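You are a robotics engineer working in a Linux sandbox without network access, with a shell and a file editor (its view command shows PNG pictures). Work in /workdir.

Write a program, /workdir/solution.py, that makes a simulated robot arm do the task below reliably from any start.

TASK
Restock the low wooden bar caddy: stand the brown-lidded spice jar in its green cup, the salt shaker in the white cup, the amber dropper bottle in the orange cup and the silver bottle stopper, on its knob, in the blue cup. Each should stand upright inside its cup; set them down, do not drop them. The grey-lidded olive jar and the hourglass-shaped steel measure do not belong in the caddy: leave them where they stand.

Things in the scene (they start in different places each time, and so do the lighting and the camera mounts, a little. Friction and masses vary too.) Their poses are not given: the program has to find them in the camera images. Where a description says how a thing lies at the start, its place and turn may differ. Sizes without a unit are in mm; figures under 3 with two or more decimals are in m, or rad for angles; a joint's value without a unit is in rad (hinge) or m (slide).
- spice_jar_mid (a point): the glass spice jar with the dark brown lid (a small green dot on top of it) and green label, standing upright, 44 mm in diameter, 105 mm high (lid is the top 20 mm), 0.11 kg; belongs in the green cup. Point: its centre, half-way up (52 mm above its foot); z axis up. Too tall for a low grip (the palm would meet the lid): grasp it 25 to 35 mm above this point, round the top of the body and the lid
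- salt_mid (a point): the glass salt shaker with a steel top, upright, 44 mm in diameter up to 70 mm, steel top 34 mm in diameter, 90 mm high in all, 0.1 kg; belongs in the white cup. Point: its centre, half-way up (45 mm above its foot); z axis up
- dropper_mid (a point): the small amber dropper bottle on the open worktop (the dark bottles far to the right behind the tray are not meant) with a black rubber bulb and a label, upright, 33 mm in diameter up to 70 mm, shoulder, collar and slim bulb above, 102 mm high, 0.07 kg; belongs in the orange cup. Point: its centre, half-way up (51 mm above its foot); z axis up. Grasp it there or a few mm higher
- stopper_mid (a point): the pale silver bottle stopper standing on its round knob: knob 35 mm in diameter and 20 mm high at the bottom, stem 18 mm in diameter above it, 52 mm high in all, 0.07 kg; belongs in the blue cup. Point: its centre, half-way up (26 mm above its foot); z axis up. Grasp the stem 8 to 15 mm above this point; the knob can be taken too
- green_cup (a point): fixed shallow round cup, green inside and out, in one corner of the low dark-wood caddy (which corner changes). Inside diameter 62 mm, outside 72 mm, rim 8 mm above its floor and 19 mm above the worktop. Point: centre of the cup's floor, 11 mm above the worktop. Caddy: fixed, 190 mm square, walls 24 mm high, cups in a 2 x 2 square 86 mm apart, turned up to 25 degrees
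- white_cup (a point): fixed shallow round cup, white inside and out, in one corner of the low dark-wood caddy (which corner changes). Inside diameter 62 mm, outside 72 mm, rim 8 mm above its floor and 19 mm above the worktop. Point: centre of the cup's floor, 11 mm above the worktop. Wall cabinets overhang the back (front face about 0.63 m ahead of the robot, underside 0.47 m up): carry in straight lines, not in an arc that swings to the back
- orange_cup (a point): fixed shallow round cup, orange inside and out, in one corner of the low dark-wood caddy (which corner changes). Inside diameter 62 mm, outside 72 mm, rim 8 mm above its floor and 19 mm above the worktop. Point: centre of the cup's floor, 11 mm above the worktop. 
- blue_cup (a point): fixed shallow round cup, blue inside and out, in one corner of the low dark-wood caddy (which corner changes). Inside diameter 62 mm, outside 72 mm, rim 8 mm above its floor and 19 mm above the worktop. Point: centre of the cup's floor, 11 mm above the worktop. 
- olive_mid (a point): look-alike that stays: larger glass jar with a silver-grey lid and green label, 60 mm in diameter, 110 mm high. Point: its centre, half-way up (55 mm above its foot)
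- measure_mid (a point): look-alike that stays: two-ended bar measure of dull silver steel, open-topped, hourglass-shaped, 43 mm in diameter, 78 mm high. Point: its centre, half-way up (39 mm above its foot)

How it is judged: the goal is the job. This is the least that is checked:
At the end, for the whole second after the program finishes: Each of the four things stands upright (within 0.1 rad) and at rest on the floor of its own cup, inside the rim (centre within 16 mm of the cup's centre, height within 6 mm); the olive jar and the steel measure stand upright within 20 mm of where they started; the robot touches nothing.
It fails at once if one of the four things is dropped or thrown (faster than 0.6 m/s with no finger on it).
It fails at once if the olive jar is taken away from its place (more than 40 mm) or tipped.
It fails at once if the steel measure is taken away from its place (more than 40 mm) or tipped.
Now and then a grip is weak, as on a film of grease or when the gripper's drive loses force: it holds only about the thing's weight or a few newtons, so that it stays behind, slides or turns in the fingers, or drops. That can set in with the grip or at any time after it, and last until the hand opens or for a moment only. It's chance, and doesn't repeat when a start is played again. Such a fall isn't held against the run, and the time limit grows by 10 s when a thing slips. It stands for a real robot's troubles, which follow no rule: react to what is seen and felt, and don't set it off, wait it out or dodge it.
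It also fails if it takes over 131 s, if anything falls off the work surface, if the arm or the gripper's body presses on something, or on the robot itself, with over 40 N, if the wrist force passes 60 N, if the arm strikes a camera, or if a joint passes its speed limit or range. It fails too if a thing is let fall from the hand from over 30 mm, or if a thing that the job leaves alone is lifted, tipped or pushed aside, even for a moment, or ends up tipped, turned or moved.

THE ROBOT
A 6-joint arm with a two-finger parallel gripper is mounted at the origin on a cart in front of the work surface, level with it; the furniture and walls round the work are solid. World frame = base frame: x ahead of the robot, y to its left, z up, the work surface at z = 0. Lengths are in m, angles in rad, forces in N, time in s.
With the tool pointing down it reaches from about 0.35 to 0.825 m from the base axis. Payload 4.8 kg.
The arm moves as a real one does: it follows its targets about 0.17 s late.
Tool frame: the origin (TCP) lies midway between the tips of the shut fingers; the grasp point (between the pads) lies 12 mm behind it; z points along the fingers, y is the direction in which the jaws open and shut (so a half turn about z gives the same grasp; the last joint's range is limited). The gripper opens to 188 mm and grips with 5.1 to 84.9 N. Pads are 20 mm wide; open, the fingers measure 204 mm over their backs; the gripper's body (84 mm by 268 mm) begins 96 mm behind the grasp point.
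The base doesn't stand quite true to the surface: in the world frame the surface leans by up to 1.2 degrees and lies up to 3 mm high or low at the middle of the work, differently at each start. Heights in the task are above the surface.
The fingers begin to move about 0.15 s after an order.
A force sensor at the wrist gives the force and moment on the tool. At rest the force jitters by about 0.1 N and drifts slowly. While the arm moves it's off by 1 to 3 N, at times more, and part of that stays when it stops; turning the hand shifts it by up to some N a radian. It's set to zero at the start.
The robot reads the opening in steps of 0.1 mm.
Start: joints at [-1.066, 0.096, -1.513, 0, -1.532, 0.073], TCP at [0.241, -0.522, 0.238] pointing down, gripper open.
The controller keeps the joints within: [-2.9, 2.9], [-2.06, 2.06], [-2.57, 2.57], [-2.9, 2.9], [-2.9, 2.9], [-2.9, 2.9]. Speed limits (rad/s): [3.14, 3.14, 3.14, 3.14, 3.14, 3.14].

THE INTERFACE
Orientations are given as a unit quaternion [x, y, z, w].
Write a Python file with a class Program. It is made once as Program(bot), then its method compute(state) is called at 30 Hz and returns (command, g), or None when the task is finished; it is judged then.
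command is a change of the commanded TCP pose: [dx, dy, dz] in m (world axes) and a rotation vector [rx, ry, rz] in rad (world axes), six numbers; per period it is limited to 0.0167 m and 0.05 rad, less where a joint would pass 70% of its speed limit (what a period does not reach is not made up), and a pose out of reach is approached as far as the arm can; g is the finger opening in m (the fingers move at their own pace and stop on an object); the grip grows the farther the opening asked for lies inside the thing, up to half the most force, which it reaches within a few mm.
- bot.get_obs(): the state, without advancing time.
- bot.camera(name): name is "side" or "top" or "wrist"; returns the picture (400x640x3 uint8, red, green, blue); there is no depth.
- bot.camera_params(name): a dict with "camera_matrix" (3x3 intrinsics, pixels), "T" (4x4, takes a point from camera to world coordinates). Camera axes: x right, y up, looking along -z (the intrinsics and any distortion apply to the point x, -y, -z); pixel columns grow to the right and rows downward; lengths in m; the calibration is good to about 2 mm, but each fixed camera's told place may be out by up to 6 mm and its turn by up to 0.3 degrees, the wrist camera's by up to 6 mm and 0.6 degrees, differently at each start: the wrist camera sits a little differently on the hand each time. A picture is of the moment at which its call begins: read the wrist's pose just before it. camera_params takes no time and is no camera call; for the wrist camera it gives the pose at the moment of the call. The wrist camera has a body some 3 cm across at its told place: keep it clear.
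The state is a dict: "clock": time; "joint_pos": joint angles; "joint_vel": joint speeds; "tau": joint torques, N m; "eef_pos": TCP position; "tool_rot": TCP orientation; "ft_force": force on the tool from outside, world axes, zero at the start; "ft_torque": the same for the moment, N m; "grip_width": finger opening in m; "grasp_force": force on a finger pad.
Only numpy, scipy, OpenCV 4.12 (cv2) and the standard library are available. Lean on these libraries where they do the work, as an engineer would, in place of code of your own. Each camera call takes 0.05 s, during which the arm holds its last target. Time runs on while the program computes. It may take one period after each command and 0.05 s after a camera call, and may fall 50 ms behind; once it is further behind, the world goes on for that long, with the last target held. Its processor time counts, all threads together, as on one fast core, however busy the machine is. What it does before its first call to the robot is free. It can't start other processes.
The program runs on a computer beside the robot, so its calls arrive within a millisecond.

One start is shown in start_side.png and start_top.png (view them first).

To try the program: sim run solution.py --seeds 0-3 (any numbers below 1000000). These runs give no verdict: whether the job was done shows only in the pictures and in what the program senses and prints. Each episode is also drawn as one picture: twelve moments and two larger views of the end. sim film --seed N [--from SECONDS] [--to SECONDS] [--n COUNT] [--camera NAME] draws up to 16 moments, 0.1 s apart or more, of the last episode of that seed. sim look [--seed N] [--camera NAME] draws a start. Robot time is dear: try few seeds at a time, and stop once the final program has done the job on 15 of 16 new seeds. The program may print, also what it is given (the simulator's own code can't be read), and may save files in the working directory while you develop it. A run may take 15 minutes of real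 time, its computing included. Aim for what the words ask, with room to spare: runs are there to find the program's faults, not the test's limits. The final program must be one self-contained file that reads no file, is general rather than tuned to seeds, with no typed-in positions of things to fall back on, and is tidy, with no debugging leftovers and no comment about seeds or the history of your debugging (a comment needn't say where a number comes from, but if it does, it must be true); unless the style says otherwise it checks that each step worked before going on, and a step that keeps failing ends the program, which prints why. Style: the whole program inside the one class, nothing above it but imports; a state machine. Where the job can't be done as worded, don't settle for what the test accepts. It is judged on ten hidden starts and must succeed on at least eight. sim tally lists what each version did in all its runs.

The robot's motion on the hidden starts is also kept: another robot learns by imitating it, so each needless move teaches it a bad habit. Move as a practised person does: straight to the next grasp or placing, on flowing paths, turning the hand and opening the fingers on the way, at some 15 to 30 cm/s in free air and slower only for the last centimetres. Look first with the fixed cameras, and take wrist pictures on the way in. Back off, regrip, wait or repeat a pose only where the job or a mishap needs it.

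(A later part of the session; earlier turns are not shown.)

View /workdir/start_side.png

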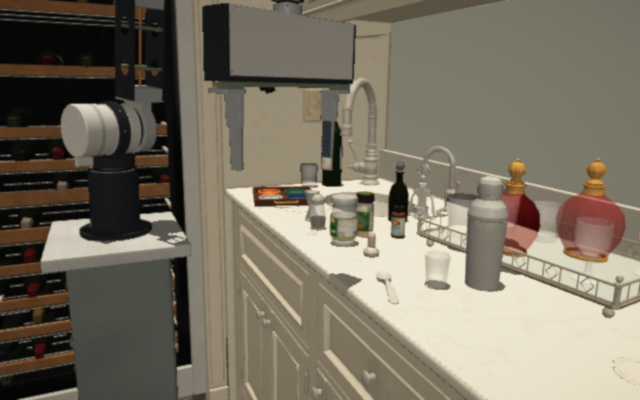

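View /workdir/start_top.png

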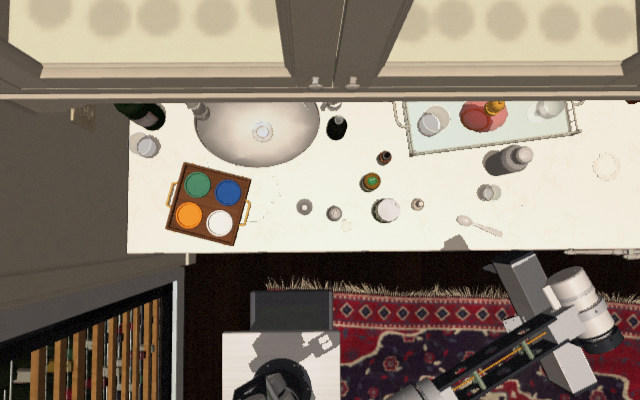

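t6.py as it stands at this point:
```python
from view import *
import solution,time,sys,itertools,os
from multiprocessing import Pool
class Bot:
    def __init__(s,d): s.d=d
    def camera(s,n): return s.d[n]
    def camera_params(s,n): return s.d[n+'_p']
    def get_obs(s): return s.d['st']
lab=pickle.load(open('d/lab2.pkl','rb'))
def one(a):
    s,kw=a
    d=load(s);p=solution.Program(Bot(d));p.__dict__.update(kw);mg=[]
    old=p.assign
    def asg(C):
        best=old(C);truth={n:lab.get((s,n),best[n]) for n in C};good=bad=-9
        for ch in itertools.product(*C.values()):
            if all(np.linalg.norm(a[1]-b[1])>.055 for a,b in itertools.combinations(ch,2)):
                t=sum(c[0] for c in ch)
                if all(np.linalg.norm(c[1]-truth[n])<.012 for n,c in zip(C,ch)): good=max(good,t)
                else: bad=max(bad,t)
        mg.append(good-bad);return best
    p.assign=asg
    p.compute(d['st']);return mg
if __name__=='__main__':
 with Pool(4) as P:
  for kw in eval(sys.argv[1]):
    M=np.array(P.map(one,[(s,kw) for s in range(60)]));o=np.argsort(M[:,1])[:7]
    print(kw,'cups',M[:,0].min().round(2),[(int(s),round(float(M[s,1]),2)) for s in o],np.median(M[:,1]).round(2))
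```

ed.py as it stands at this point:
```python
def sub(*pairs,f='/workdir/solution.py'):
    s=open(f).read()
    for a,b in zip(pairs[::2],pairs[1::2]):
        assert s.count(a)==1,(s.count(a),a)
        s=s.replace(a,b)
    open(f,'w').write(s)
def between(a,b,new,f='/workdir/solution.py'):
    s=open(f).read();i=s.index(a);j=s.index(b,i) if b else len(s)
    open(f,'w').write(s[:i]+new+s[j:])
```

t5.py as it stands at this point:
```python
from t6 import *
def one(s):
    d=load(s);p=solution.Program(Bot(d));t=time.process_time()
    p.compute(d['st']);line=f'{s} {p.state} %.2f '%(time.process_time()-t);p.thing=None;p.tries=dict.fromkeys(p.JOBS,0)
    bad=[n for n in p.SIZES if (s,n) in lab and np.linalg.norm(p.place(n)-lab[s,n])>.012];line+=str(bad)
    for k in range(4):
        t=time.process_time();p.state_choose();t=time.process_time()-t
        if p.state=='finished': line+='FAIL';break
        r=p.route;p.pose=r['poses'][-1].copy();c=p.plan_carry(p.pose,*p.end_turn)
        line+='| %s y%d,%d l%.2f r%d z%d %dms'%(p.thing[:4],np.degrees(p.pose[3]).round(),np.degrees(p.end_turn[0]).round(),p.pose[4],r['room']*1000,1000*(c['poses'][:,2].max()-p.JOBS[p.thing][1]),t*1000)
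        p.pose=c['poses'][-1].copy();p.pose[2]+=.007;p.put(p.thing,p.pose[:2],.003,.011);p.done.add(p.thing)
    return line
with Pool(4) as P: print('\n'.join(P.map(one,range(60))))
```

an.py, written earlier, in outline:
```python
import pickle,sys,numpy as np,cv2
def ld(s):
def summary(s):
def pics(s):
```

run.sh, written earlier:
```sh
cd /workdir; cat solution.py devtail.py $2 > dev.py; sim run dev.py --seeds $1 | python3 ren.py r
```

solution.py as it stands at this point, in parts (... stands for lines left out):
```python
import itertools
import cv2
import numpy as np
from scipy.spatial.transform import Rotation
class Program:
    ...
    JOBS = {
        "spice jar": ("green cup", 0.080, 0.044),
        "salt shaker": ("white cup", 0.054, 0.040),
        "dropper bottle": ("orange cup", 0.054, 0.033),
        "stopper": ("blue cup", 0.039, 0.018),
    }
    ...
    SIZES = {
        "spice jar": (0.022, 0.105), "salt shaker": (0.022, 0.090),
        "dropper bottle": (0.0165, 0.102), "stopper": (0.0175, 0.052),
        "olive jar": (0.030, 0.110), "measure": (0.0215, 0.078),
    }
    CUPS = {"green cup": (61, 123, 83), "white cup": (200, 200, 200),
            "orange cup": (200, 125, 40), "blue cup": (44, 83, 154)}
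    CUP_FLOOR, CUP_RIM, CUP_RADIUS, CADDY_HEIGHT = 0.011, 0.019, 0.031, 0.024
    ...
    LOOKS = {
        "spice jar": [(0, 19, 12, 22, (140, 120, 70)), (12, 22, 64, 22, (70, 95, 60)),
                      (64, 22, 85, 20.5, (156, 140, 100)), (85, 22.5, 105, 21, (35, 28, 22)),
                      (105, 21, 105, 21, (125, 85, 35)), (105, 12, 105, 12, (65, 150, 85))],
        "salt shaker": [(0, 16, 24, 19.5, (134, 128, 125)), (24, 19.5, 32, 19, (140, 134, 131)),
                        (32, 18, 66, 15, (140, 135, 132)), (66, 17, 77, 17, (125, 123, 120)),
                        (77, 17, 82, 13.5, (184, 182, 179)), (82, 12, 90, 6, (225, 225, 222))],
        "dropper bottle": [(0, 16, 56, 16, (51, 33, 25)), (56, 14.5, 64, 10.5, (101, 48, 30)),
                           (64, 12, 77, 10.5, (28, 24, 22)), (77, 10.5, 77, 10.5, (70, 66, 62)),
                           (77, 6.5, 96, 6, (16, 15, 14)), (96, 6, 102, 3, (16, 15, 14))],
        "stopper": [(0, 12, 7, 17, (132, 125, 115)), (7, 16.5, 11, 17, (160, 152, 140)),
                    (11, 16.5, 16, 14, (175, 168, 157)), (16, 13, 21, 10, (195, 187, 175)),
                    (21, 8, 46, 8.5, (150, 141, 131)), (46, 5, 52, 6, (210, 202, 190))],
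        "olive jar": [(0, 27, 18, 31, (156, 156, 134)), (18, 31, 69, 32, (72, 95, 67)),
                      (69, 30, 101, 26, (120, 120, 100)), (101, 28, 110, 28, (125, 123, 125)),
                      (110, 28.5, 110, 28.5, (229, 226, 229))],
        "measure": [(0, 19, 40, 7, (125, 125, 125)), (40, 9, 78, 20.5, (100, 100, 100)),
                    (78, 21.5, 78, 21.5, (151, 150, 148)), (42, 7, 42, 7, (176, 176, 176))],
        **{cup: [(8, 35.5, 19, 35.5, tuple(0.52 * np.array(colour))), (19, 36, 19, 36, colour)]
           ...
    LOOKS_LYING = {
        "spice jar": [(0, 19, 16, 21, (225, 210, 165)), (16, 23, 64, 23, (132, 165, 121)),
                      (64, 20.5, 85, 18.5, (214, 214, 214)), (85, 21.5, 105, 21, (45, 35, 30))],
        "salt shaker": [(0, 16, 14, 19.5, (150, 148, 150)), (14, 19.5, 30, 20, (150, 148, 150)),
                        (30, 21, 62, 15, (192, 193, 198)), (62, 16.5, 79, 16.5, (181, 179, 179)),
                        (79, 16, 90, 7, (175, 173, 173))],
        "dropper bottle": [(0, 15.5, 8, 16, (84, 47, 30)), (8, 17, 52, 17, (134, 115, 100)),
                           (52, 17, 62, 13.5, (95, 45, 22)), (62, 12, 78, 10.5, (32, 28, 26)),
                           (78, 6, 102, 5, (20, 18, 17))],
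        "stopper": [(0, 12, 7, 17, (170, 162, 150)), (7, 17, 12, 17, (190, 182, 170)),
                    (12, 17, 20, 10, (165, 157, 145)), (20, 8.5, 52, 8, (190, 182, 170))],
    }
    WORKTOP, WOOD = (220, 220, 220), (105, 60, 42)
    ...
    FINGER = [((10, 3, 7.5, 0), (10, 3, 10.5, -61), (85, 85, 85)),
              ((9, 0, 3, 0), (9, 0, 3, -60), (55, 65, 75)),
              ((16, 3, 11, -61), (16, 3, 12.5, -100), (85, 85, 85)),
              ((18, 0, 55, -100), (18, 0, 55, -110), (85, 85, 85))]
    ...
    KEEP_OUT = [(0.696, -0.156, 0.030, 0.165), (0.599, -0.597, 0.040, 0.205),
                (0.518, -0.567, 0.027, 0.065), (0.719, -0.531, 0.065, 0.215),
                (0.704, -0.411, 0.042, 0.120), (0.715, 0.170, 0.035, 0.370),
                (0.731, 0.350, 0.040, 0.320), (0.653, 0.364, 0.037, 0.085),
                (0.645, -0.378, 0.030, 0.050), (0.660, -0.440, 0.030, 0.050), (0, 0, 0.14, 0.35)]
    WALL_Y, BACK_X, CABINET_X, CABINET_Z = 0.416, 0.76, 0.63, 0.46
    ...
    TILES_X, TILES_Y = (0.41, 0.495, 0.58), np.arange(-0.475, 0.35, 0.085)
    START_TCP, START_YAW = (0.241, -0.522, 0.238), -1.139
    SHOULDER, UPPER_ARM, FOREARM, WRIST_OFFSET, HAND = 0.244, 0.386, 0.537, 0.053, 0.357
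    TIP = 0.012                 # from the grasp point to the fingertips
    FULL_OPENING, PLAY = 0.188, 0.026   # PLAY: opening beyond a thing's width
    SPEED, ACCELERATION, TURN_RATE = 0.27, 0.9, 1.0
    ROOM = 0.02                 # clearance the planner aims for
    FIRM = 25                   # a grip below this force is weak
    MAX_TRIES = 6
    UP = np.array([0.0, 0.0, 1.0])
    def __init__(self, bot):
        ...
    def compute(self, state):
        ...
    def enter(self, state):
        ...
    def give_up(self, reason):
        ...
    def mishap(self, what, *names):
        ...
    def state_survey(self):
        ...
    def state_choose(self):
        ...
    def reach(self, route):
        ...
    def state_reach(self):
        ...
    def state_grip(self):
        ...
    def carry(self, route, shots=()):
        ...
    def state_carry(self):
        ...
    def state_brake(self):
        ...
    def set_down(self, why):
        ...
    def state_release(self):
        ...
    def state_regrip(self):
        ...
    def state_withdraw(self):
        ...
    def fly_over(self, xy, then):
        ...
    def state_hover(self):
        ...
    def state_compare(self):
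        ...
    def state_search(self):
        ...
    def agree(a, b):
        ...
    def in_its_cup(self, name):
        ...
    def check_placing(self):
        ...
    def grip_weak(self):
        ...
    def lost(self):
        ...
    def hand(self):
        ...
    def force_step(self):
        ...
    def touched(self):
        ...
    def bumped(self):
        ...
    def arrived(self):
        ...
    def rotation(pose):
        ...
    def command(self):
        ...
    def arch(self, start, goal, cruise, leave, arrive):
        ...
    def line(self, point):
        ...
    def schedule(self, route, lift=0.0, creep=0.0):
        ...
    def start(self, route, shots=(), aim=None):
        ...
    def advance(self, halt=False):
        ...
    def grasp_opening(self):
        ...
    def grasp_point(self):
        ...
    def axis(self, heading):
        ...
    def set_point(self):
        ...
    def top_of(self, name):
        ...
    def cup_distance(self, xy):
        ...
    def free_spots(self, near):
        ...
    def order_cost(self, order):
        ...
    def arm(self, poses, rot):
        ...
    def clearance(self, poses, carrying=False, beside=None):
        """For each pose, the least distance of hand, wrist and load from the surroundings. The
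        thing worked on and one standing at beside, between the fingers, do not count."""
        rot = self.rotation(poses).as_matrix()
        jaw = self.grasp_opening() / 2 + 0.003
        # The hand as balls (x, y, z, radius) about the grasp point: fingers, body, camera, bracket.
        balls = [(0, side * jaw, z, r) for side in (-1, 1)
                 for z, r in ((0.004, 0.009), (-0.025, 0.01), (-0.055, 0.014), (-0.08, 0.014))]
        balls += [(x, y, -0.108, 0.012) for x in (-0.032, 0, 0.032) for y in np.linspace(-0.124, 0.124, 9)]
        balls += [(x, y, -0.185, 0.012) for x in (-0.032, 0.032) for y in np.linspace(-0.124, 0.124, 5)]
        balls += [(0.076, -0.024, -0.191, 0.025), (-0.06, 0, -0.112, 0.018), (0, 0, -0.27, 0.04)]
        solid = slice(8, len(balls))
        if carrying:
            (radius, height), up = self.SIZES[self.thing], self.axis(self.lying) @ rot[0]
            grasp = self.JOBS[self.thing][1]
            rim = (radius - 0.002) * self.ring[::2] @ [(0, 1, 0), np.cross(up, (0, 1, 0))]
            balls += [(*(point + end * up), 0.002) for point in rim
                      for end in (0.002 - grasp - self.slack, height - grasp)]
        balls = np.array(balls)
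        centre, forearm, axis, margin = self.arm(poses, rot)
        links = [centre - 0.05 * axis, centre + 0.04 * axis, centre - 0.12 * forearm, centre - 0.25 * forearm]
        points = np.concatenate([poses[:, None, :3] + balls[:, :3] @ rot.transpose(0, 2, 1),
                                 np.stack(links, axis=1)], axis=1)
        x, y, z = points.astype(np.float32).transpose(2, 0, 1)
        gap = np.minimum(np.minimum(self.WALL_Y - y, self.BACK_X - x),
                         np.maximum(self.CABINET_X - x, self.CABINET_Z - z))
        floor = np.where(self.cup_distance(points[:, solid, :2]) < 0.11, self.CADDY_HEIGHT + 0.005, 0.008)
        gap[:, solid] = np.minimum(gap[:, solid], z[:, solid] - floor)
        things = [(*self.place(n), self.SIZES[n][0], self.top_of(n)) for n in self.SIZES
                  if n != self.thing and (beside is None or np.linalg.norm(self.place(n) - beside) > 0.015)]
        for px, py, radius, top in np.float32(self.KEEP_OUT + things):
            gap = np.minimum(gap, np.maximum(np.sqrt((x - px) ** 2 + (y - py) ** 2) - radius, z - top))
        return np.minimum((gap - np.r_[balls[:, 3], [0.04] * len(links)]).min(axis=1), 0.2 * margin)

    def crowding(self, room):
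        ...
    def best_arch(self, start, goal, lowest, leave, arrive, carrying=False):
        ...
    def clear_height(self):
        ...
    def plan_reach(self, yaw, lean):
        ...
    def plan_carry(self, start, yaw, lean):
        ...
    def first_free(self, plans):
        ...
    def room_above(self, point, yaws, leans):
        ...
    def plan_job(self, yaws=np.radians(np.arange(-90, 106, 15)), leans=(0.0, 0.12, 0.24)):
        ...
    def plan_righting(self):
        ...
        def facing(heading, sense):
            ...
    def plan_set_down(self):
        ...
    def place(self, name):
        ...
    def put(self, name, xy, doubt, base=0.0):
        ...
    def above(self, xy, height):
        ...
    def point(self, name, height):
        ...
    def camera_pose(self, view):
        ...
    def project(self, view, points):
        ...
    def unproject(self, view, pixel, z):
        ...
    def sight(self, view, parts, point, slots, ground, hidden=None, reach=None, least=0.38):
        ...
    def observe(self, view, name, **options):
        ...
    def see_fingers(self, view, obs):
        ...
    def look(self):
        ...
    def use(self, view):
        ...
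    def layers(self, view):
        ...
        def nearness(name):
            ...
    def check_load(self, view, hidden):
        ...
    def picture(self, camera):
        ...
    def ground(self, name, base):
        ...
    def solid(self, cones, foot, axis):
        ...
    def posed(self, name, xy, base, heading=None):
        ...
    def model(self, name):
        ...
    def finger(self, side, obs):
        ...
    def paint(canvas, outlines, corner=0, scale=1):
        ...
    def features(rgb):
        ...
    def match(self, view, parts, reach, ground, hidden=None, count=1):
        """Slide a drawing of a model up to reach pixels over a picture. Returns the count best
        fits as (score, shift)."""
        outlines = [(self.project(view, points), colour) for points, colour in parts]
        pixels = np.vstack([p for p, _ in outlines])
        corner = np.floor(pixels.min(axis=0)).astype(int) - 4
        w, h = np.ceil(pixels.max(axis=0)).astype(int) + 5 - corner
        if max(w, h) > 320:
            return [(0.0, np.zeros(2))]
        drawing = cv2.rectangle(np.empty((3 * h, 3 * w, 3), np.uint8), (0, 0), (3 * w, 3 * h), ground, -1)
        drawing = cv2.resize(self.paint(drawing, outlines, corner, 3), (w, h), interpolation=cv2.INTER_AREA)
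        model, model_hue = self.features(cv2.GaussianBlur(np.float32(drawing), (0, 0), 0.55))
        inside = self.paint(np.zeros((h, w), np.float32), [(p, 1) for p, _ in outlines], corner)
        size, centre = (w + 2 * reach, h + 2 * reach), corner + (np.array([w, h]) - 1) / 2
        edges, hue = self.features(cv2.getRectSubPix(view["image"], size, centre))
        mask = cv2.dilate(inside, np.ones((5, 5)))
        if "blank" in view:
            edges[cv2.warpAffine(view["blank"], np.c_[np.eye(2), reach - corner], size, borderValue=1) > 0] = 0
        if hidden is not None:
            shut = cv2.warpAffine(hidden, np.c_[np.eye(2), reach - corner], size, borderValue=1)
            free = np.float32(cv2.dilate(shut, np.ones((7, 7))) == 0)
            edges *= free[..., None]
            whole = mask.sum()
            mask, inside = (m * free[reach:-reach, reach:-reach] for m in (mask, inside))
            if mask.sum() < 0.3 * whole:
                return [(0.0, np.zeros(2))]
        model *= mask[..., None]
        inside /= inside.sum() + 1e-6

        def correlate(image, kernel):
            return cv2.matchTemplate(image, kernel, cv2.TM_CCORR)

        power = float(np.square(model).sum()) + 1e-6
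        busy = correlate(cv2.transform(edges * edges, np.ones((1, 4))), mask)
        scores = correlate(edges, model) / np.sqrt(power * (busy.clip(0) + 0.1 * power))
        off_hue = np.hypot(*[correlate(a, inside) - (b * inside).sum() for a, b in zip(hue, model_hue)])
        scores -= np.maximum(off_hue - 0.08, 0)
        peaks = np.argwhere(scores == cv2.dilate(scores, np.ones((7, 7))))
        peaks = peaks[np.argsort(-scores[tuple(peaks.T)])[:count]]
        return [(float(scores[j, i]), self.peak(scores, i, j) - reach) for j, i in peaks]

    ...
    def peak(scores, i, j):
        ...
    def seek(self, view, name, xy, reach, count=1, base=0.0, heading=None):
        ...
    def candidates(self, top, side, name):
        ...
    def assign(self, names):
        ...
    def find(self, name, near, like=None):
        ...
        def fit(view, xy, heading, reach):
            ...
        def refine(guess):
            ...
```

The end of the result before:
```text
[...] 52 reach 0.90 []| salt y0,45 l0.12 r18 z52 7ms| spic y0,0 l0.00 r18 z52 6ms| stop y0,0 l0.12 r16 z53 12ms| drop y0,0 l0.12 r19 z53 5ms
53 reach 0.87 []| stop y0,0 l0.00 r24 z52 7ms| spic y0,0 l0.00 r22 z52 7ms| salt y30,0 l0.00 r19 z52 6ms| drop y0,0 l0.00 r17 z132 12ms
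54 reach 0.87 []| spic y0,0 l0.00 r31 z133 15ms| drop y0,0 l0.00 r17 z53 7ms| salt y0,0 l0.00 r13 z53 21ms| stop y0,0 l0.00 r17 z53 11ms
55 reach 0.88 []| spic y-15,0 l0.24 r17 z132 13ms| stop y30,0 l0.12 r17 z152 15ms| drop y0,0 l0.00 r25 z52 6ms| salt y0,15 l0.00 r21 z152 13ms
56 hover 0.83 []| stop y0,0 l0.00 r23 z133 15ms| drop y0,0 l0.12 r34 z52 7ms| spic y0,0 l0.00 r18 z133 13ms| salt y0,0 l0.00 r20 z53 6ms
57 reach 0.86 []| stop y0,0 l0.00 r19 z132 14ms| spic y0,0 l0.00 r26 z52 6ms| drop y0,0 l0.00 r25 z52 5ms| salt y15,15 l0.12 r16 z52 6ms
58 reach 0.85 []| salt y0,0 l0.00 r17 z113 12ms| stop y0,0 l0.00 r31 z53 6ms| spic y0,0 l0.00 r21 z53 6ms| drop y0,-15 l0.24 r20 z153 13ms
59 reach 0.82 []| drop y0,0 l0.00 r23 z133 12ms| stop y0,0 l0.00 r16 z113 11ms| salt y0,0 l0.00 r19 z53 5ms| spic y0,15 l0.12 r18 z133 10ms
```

```bash
cd /workdir && cat > t10.py <<'E'
from t6 import *
np.set_printoptions(precision=3,suppress=True,linewidth=200)
d=load(32);p=solution.Program(Bot(d));p.compute(d['st'])
for n in p.LOOKS: print(n,p.place(n))
r=p.plan_job();ps=r['poses'][::12];print(np.c_[ps,p.clearance(ps)][-14:])
c=p.plan_carry(r['poses'][-1],*p.end_turn);ps=c['poses'][::12];print(np.c_[ps,p.clearance(ps,True)])
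yaws=np.radians(np.arange(-90,106,15))
print((1000*p.room_above(p.grasp_point(),yaws,(0,.12,.24,.36))).round())
print((1000*p.room_above(p.set_point(),yaws,(0,.12,.24,.36))).round())
E
timeout 100 python3 t10.py
```

```text
spice jar [ 0.407 -0.273]
salt shaker [ 0.594 -0.367]
dropper bottle [ 0.478 -0.214]
stopper [ 0.455 -0.15 ]
olive jar [ 0.454 -0.067]
measure [ 0.55  -0.202]
green cup [0.45 0.22]
white cup [0.523 0.121]
orange cup [0.437 0.135]
blue cup [0.536 0.207]
[[ 0.39  -0.457  0.212 -0.828  0.085  0.126]
 [ 0.411 -0.447  0.207 -0.767  0.102  0.111]
 [ 0.432 -0.438  0.201 -0.704  0.119  0.098]
 [ 0.454 -0.429  0.196 -0.641  0.136  0.085]
 [ 0.475 -0.419  0.19  -0.579  0.153  0.072]
 [ 0.496 -0.41   0.185 -0.52   0.169  0.06 ]
 [ 0.518 -0.401  0.18  -0.463  0.185  0.054]
 [ 0.539 -0.391  0.174 -0.411  0.199  0.059]
 [ 0.559 -0.382  0.166 -0.363  0.212  0.053]
 [ 0.577 -0.374  0.152 -0.323  0.223  0.041]
 [ 0.59  -0.369  0.133 -0.289  0.233  0.033]
 [ 0.594 -0.367  0.11  -0.264  0.239  0.031]
 [ 0.594 -0.367  0.086 -0.262  0.24   0.023]
 [ 0.594 -0.367  0.062 -0.262  0.24   0.022]]
[[ 0.594 -0.367  0.054 -0.262  0.24   0.   ]
 [ 0.594 -0.367  0.078 -0.262  0.24   0.   ]
 [ 0.594 -0.365  0.102 -0.257  0.24   0.001]
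 [ 0.593 -0.355  0.123 -0.25   0.24   0.019]
 [ 0.59  -0.337  0.139 -0.243  0.24   0.035]
 [ 0.587 -0.315  0.146 -0.233  0.24   0.042]
 [ 0.583 -0.291  0.147 -0.223  0.24   0.052]
 [ 0.58  -0.268  0.147 -0.212  0.24   0.029]
 [ 0.576 -0.244  0.147 -0.2    0.24   0.015]
 [ 0.573 -0.22   0.147 -0.188  0.24   0.015]
 [ 0.57  -0.197  0.147 -0.174  0.24   0.015]
 [ 0.566 -0.173  0.147 -0.161  0.24   0.015]
 [ 0.563 -0.149  0.147 -0.147  0.24   0.015]
 [ 0.559 -0.126  0.147 -0.133  0.24   0.034]
 [ 0.556 -0.102  0.147 -0.119  0.24   0.056]
 [ 0.552 -0.079  0.147 -0.105  0.24   0.047]
 [ 0.549 -0.055  0.147 -0.091  0.24   0.044]
 [ 0.545 -0.031  0.147 -0.078  0.24   0.046]
 [ 0.542 -0.008  0.147 -0.065  0.24   0.051]
 [ 0.539  0.016  0.147 -0.053  0.24   0.051]
 [ 0.535  0.04   0.147 -0.042  0.24   0.062]
 [ 0.532  0.063  0.146 -0.031  0.24   0.076]
 [ 0.528  0.086  0.141 -0.022  0.24   0.088]
 [ 0.526  0.106  0.128 -0.014  0.24   0.093]
 [ 0.524  0.117  0.107 -0.007  0.24   0.083]
 [ 0.523  0.121  0.084 -0.001  0.24   0.059]
 [ 0.523  0.121  0.06   0.     0.24   0.035]]
[[-47. -47. -47. -47. -47. -47. -47. -47. -47. -47. -47. -47. -47. -47.]
 [-40. -30. -21. -14. -10.  -7.  -7. -10. -15. -23. -32. -42. -52. -62.]
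 [-32. -12.  -5.   5.  14.  22.  17.   8.  -2.  -9. -15. -35. -56. -76.]
 [-22.  -9.  -5.   4.  13.  22.  16.   7.  -2.  -9. -10. -28. -58. -89.]]
[[23. 27. 23. 36. 51. 51. 51. 51. 67. 67. 60. 34. 23. 27.]
 [21. 27. 28. 47. 50. 46. 46. 46. 68. 71. 73. 45. 27. 28.]
 [21. 27. 35. 56. 53. 43. 40. 40. 55. 79. 70. 56. 33. 27.]
 [22. 28. 44. 64. 55. 44. 33. 33. 44. 72. 59. 58. 41. 27.]]
```

```bash
cd /workdir && python3 - <<'E'
from ed import *
sub('''        return np.minimum((gap - np.r_[balls[:, 3], [0.04] * len(links)]).min(axis=1), 0.2 * margin)
''','''        if beside is not None:      # going straight up, the load comes no nearer to anything
            rising = np.abs(poses - poses[0])[:, [0, 1, 3, 4]].max(axis=1) < 0.003
            gap[rising, solid.stop:len(balls)] = 1
        return np.minimum((gap - np.r_[balls[:, 3], [0.04] * len(links)]).min(axis=1), 0.2 * margin)
''')
E
timeout 600 python3 t5.py > t5.out; grep -c FAIL t5.out; grep -o ' r-\?[0-9]*' t5.out | tr -d 'r' | sort -n | head -8 | xargs; grep '^32' t5.out; awk 'length>112' solution.py | wc -l; python3 -m pyflakes solution.py 2>&1 | head; cat ren.py
```

```text
0

32 reach 0.85 []| salt y-15,0 l0.24 r17 z113 14ms| stop y-30,0 l0.00 r18 z153 16ms| drop y0,0 l0.00 r17 z133 13ms| spic y0,0 l0.00 r17 z132 12ms
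1
import sys,re,os
seed=None
for l in sys.stdin:
    print(l,end='') if 'FILE' not in l else 0
    m=re.match(r'seed (\d+)',l)
    if m: seed=int(m[1])
    m=re.search(r'FILE (\S+)',l)
    if m: os.rename(m[1],f'/workdir/d/{sys.argv[1]}{seed}.pkl')
```

```bash
cd /workdir && awk 'length>110 {print FILENAME":"FNR": "length": "$0}' solution.py; python3 - <<'E'
import re
s=open('/workdir/solution.py').read()
for n in set(re.findall(r'def (\w+)',s))|set(re.findall(r'\b([A-Z_]{3,})\b',s))|set(re.findall(r'self\.(\w+)',s)):
    if len(re.findall(r'\b'+n+r'\b',s))<2 and not n.startswith('state_'): print('once:',n)
E
```

```text
solution.py:1014: 111:             edges[cv2.warpAffine(view["blank"], np.c_[np.eye(2), reach - corner], size, borderValue=1) > 0] = 0
solution.py:1051: 113:         fits = self.match(view, self.posed(name, xy, base, heading), reach, self.ground(name, base), count=count)
once: compute
once: __init__
once: ZYX
once: TM_CCORR
```

```bash
cd /workdir && python3 - <<'E'
from ed import *
sub('''        if "blank" in view:
            edges[cv2.warpAffine(view["blank"], np.c_[np.eye(2), reach - corner], size, borderValue=1) > 0] = 0
        if hidden is not None:
            shut = cv2.warpAffine(hidden, np.c_[np.eye(2), reach - corner], size, borderValue=1)
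''','''        crop = np.c_[np.eye(2), reach - corner]
        if "blank" in view:
            edges[cv2.warpAffine(view["blank"], crop, size, borderValue=1) > 0] = 0
        if hidden is not None:
            shut = cv2.warpAffine(hidden, crop, size, borderValue=1)
''','''        fits = self.match(view, self.posed(name, xy, base, heading), reach, self.ground(name, base), count=count)
''','''        parts = self.posed(name, xy, base, heading)
        fits = self.match(view, parts, reach, self.ground(name, base), count=count)
''')
E
bash run.sh 100-103; python3 an.py s 100 101 102 103 | grep -v "grip\|carry\|reach"
```

```text
seed 100: ran (30.61 s, 0.97 s of it while the program computed)
  peaks (forces smoothed over 0.04 s; joint_speed as a share of its limit): {'wrist_N': 12.57, 'joint_speed': 0.37}
  printed:
    10.7 s: the spice jar is slipping; setting it down
    29.0 s: all four things stand in their cups
seed 101: ran (27.13 s, 0.95 s of it while the program computed)
  peaks (forces smoothed over 0.04 s; joint_speed as a share of its limit): {'wrist_N': 9.63, 'joint_speed': 0.31}
  printed:
    25.6 s: all four things stand in their cups
seed 102: ran (27.21 s, 0.91 s of it while the program computed)
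  peaks (forces smoothed over 0.04 s; joint_speed as a share of its limit): {'wrist_N': 14.4, 'joint_speed': 0.27}
  printed:
    25.7 s: all four things stand in their cups
seed 103: ran (26.49 s, 0.91 s of it while the program computed)
  peaks (forces smoothed over 0.04 s; joint_speed as a share of its limit): {'wrist_N': 13.2, 'joint_speed': 0.23}
  printed:
    24.9 s: all four things stand in their cups
seed 100 drawn, picture: /workdir/pics/film_89_100.png
seed 101 drawn, picture: /workdir/pics/film_89_101.png
seed 102 drawn, picture: /workdir/pics/film_89_102.png
seed 103 drawn, picture: /workdir/pics/film_89_103.png
4 run
== seed 100 max cpu 63 ms first 0.97
7.41 release stopper w 15.6 f 42.6 h 4.0 xy [ 0.4 -1.9] Fmax 13.0
10.62 brake spice jar w 43.3 f 23.8 
11.19 release spice jar w 43.3 f 7.4 h -4.8 xy [-0.9 -0.9] Fmax -0.7
14.59 release spice jar w 42.8 f 42.4 h 0.3 xy [-0.6 -0.2] Fmax 11.7
20.43 release dropper bottle w 31.4 f 42.5 h -0.8 xy [0.7 3.7] Fmax 11.2
28.19 release salt shaker w 36.2 f 42.6 h 0.9 xy [0.9 3.8] Fmax 11.7
28.43 withdraw salt shaker w 47.6 f 0.0 
29.07 finished salt shaker w 66.0 f 0.0 
== seed 101 max cpu 56 ms first 1.04
6.78 release salt shaker w 36.2 f 42.4 h -0.6 xy [ 0.5 -1.7] Fmax 10.6
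11.88 release spice jar w 43.1 f 42.4 h -0.1 xy [ 0.4 -1. ] Fmax 10.9
17.62 release stopper w 15.7 f 42.5 h -0.3 xy [ 1.1 -2.1] Fmax 9.8
24.73 release dropper bottle w 31.6 f 42.5 h -1.0 xy [ 0.2 -1.4] Fmax 9.1
24.97 withdraw dropper bottle w 43.1 f 0.0 
25.65 finished dropper bottle w 59.0 f 0.0 
== seed 102 max cpu 61 ms first 1.04
7.14 release stopper w 15.9 f 42.6 h 2.1 xy [ 1.1 -1.5] Fmax 15.6
13.89 release salt shaker w 36.5 f 42.8 h 3.0 xy [-0.7  2.2] Fmax 9.2
18.93 release spice jar w 43.0 f 42.5 h 1.0 xy [0.3 0. ] Fmax 8.9
24.81 release dropper bottle w 31.3 f 42.5 h 1.1 xy [-0.9  3.5] Fmax 8.0
25.04 withdraw dropper bottle w 42.7 f 0.0 
25.73 finished dropper bottle w 59.0 f 0.0 
== seed 103 max cpu 67 ms first 0.98
7.22 release dropper bottle w 31.3 f 42.5 h 0.3 xy [ 1.  -0.2] Fmax 13.4
12.20 release spice jar w 43.1 f 42.4 h 1.1 xy [0.1 0.6] Fmax 9.4
17.77 release stopper w 16.2 f 42.6 h 0.5 xy [0.3 2.3] Fmax 7.5
24.10 release salt shaker w 36.9 f 42.4 h 1.1 xy [0.7 4.1] Fmax 10.8
24.33 withdraw salt shaker w 48.4 f 0.0 
24.98 finished salt shaker w 66.0 f 0.0
```

View /workdir/pics/film_89_100.png

```bash
cd /workdir && python3 - <<'E'
from an import *
np.set_printoptions(precision=3)
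L,P=ld(100)
for l in L:
    t=l['st']['clock']
    if 10.0<t<12.6: print('%.2f'%t,l['state'],'w %.1f f %.1f'%(l['st']['grip_width']*1e3,l['st']['grasp_force']),l['hand'],'%.3f'%l['pose'][2],l['st']['ft_force'].round(1))
E
```

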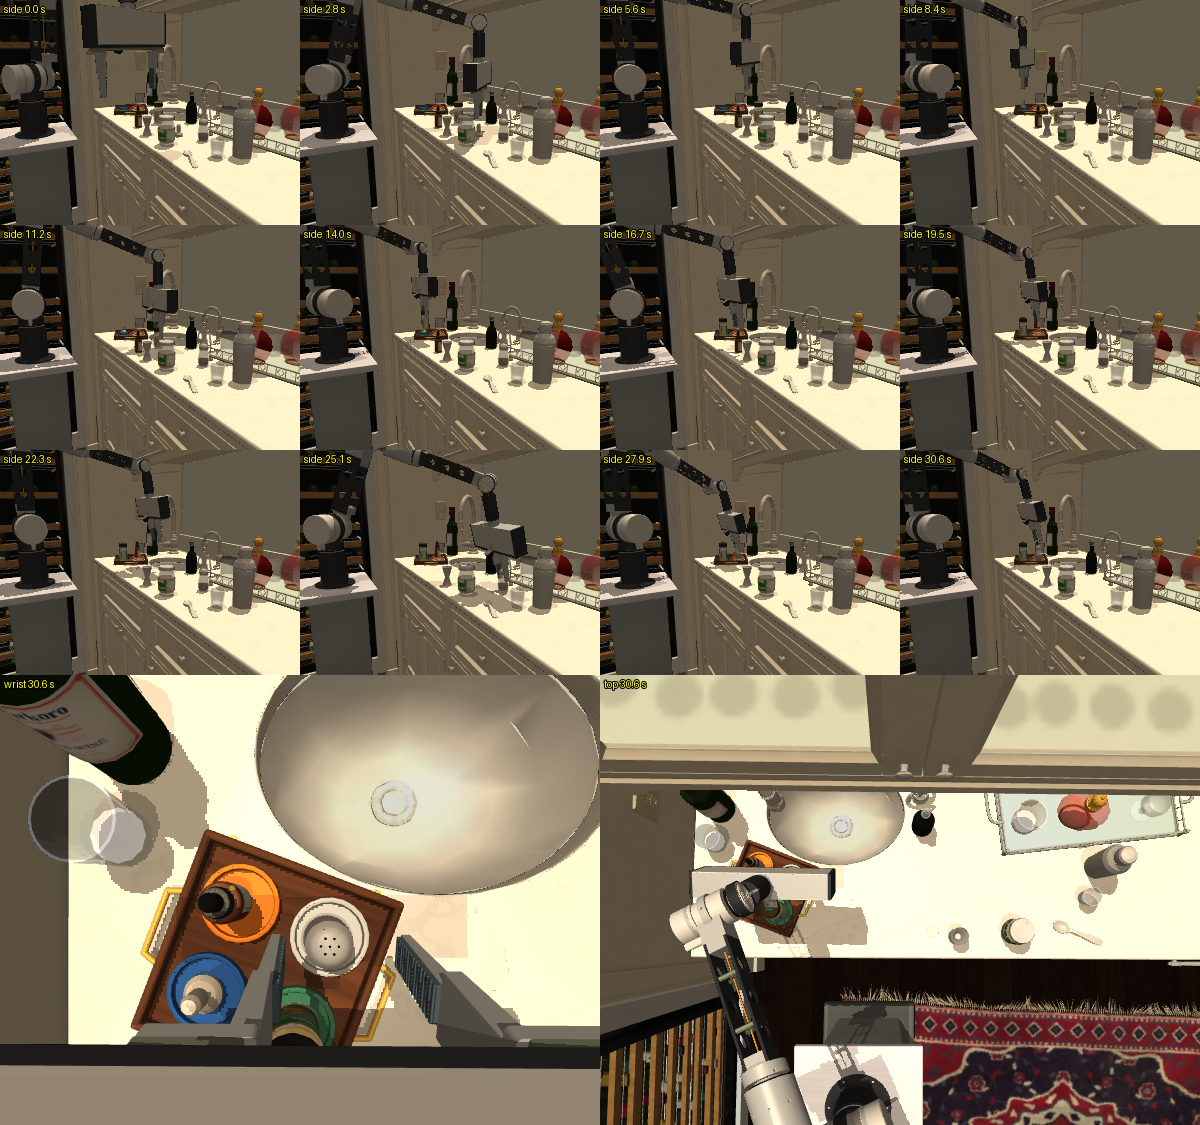

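```text
10.01 reach w 70.0 f 0.0 [ 0.555 -0.093  0.098] 0.081 [ 0.4 -0.1 -1.8]
10.04 reach w 70.0 f 0.0 [ 0.555 -0.093  0.094] 0.081 [-0.2  0.2 -2. ]
10.07 reach w 70.0 f 0.0 [ 0.555 -0.093  0.091] 0.081 [-0.6  0.7 -2.1]
10.11 grip w 70.0 f 0.0 [ 0.554 -0.093  0.088] 0.081 [-0.2 -0.3 -2.2]
10.14 grip w 70.0 f 0.0 [ 0.554 -0.093  0.086] 0.081 [-0.4  0.2 -2.5]
10.18 grip w 70.0 f 0.0 [ 0.554 -0.093  0.085] 0.081 [-0.   0.7 -2.1]
10.21 grip w 70.0 f 0.0 [ 0.554 -0.093  0.084] 0.081 [-0.2  0.7 -2.2]
10.24 grip w 70.0 f 0.0 [ 0.553 -0.093  0.083] 0.081 [-0.2  0.7 -1.9]
10.28 grip w 69.1 f 0.0 [ 0.553 -0.093  0.083] 0.081 [-0.1  0.7 -1.6]
10.31 grip w 64.8 f 0.0 [ 0.553 -0.093  0.083] 0.081 [-0.2  0.6 -1.7]
10.34 grip w 58.6 f 0.0 [ 0.553 -0.093  0.082] 0.081 [-0.2  0.5 -1.5]
10.38 grip w 51.4 f 0.0 [ 0.553 -0.093  0.082] 0.081 [-0.1  0.5 -1.2]
10.41 grip w 43.8 f 2.2 [ 0.553 -0.093  0.082] 0.081 [ 0.1  4.1 -1. ]
10.44 grip w 43.1 f 42.4 [ 0.553 -0.093  0.082] 0.081 [ 0.   0.7 -0.4]
10.47 grip w 43.1 f 42.4 [ 0.553 -0.093  0.082] 0.081 [-0.1  0.4  0.4]
10.56 carry w 43.1 f 42.4 [ 0.553 -0.093  0.082] 0.081 [0.1 0.6 1.4]
10.59 carry w 43.1 f 42.4 [ 0.553 -0.093  0.082] 0.084 [0.1 0.7 1.8]
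10.62 brake w 43.3 f 23.8 [ 0.553 -0.093  0.082] 0.087 [0.2 1.5 0.4]
10.66 carry w 43.6 f 10.0 [ 0.553 -0.093  0.081] 0.081 [ 0.5  1.  -0.6]
10.69 carry w 43.7 f 8.0 [ 0.553 -0.092  0.081] 0.081 [-0.   0.8 -1.5]
10.72 carry w 43.7 f 7.6 [ 0.553 -0.092  0.081] 0.081 [ 0.3  0.6 -1.5]
10.76 carry w 43.7 f 7.5 [ 0.553 -0.093  0.081] 0.080 [ 0.2  0.5 -1.7]
10.79 carry w 43.7 f 7.4 [ 0.553 -0.092  0.081] 0.080 [ 0.2  0.6 -1.6]
10.82 carry w 43.7 f 7.4 [ 0.553 -0.093  0.081] 0.080 [ 0.2  0.5 -1.6]
10.86 carry w 43.7 f 7.4 [ 0.553 -0.092  0.081] 0.079 [ 0.3  0.5 -1.8]
10.89 carry w 43.7 f 7.4 [ 0.553 -0.092  0.081] 0.078 [ 0.2  0.6 -1.4]
10.93 carry w 43.7 f 7.4 [ 0.553 -0.092  0.081] 0.078 [ 0.3  0.7 -0.3]
10.96 carry w 43.7 f 7.4 [ 0.553 -0.092  0.081] 0.077 [0.1 0.8 0.3]
10.99 carry w 43.7 f 7.4 [ 0.553 -0.092  0.081] 0.077 [0.4 0.9 0. ]
11.03 carry w 43.6 f 7.4 [ 0.553 -0.092  0.08 ] 0.076 [ 0.3  1.1 -0.2]
11.06 carry w 43.6 f 7.4 [ 0.553 -0.092  0.079] 0.076 [-0.1  0.9 -0.3]
11.09 carry w 43.6 f 7.4 [ 0.553 -0.092  0.079] 0.075 [ 0.1  1.2 -0.2]
11.12 carry w 43.5 f 7.4 [ 0.553 -0.093  0.078] 0.075 [-0.   1.  -0.6]
11.16 carry w 43.4 f 7.4 [ 0.553 -0.093  0.077] 0.075 [ 0.1  1.2 -0.7]
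11.19 release w 43.3 f 7.4 [ 0.553 -0.093  0.077] 0.077 [ 0.4  1.3 -0.8]
11.22 release w 43.3 f 7.4 [ 0.553 -0.093  0.076] 0.077 [ 0.3  1.3 -0.7]
11.26 release w 43.2 f 7.4 [ 0.553 -0.093  0.076] 0.077 [ 0.4  1.3 -1. ]
11.29 release w 43.2 f 7.4 [ 0.553 -0.093  0.076] 0.077 [ 0.2  1.  -1.5]
11.32 release w 43.2 f 7.4 [ 0.553 -0.093  0.076] 0.077 [ 0.3  0.8 -1.9]
11.36 release w 44.1 f 0.1 [ 0.553 -0.093  0.076] 0.077 [ 0.3  0.8 -1.5]
11.39 release w 48.5 f 0.0 [ 0.553 -0.093  0.076] 0.077 [ 0.5  0.6 -1.4]
11.43 regrip w 54.6 f 0.0 [ 0.553 -0.093  0.076] 0.077 [ 0.6  0.5 -1.2]
11.46 regrip w 61.6 f 0.0 [ 0.553 -0.093  0.076] 0.077 [ 0.5  0.7 -1.5]
11.49 regrip w 65.8 f 0.0 [ 0.553 -0.093  0.076] 0.077 [ 0.6  0.6 -1.4]
11.53 regrip w 67.9 f 0.0 [ 0.553 -0.093  0.076] 0.077 [ 0.5  1.1 -1.4]
11.56 regrip w 69.0 f 0.0 [ 0.553 -0.093  0.076] 0.077 [ 0.6  0.8 -1.4]
11.59 regrip w 69.5 f 0.0 [ 0.553 -0.093  0.076] 0.077 [ 0.5  0.5 -1.5]
11.62 regrip w 69.8 f 0.0 [ 0.553 -0.093  0.076] 0.077 [ 0.4  0.7 -1.4]
11.66 regrip w 69.9 f 0.0 [ 0.553 -0.093  0.076] 0.077 [ 0.4  0.8 -1.6]
11.69 regrip w 69.9 f 0.0 [ 0.553 -0.093  0.076] 0.077 [ 0.3  0.7 -1.6]
11.72 regrip w 70.0 f 0.0 [ 0.553 -0.093  0.076] 0.077 [ 0.6  0.6 -1.6]
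11.76 regrip w 70.0 f 0.0 [ 0.553 -0.093  0.076] 0.077 [ 0.5  0.7 -1.4]
11.84 reach w 70.0 f 0.0 [ 0.553 -0.093  0.076] 0.077 [ 0.4  0.7 -1.5]
11.88 reach w 70.0 f 0.0 [ 0.553 -0.093  0.076] 0.080 [ 0.4  0.6 -1.6]
11.96 grip w 70.0 f 0.0 [ 0.552 -0.093  0.076] 0.080 [ 0.5  0.8 -1.4]
11.99 grip w 70.0 f 0.0 [ 0.552 -0.093  0.076] 0.080 [ 0.3  0.8 -1.6]
12.03 grip w 70.0 f 0.0 [ 0.551 -0.093  0.076] 0.080 [ 0.2  0.7 -1.7]
12.06 grip w 70.0 f 0.0 [ 0.551 -0.093  0.076] 0.080 [ 0.2  0.6 -1.5]
12.09 grip w 70.0 f 0.0 [ 0.551 -0.093  0.076] 0.080 [ 0.3  0.3 -1.9]
12.12 grip w 69.1 f 0.0 [ 0.551 -0.093  0.076] 0.080 [-0.1  0.4 -1.4]
12.16 grip w 64.8 f 0.0 [ 0.55  -0.093  0.077] 0.080 [ 0.2  0.2 -1. ]
12.19 grip w 58.6 f 0.0 [ 0.551 -0.093  0.077] 0.080 [-0.   0.2 -1.4]
12.22 grip w 51.4 f 0.0 [ 0.551 -0.093  0.077] 0.080 [-0.1  0.3 -1.4]
12.26 grip w 43.8 f 1.7 [ 0.551 -0.093  0.078] 0.080 [ 0.3 -0.2 -0.6]
12.29 grip w 42.8 f 42.5 [ 0.551 -0.093  0.078] 0.080 [ 0.3  0.7 -2.1]
12.32 grip w 42.8 f 42.5 [ 0.551 -0.093  0.078] 0.080 [ 0.1  0.4 -2.6]
12.41 carry w 42.8 f 42.5 [ 0.552 -0.093  0.079] 0.080 [ 0.2  0.5 -2.3]
12.44 carry w 42.8 f 42.5 [ 0.552 -0.093  0.079] 0.084 [ 0.3  0.8 -2.4]
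12.47 carry w 42.8 f 42.5 [ 0.552 -0.093  0.079] 0.086 [ 0.1  0.7 -2.5]
12.51 carry w 42.8 f 42.5 [ 0.552 -0.093  0.08 ] 0.090 [ 0.4  0.5 -2.9]
12.54 carry w 42.8 f 42.5 [ 0.552 -0.093  0.08 ] 0.094 [ 0.2  0.8 -3.7]
12.57 carry w 42.8 f 42.4 [ 0.552 -0.093  0.081] 0.098 [ 0.3  0.9 -3.7]
```

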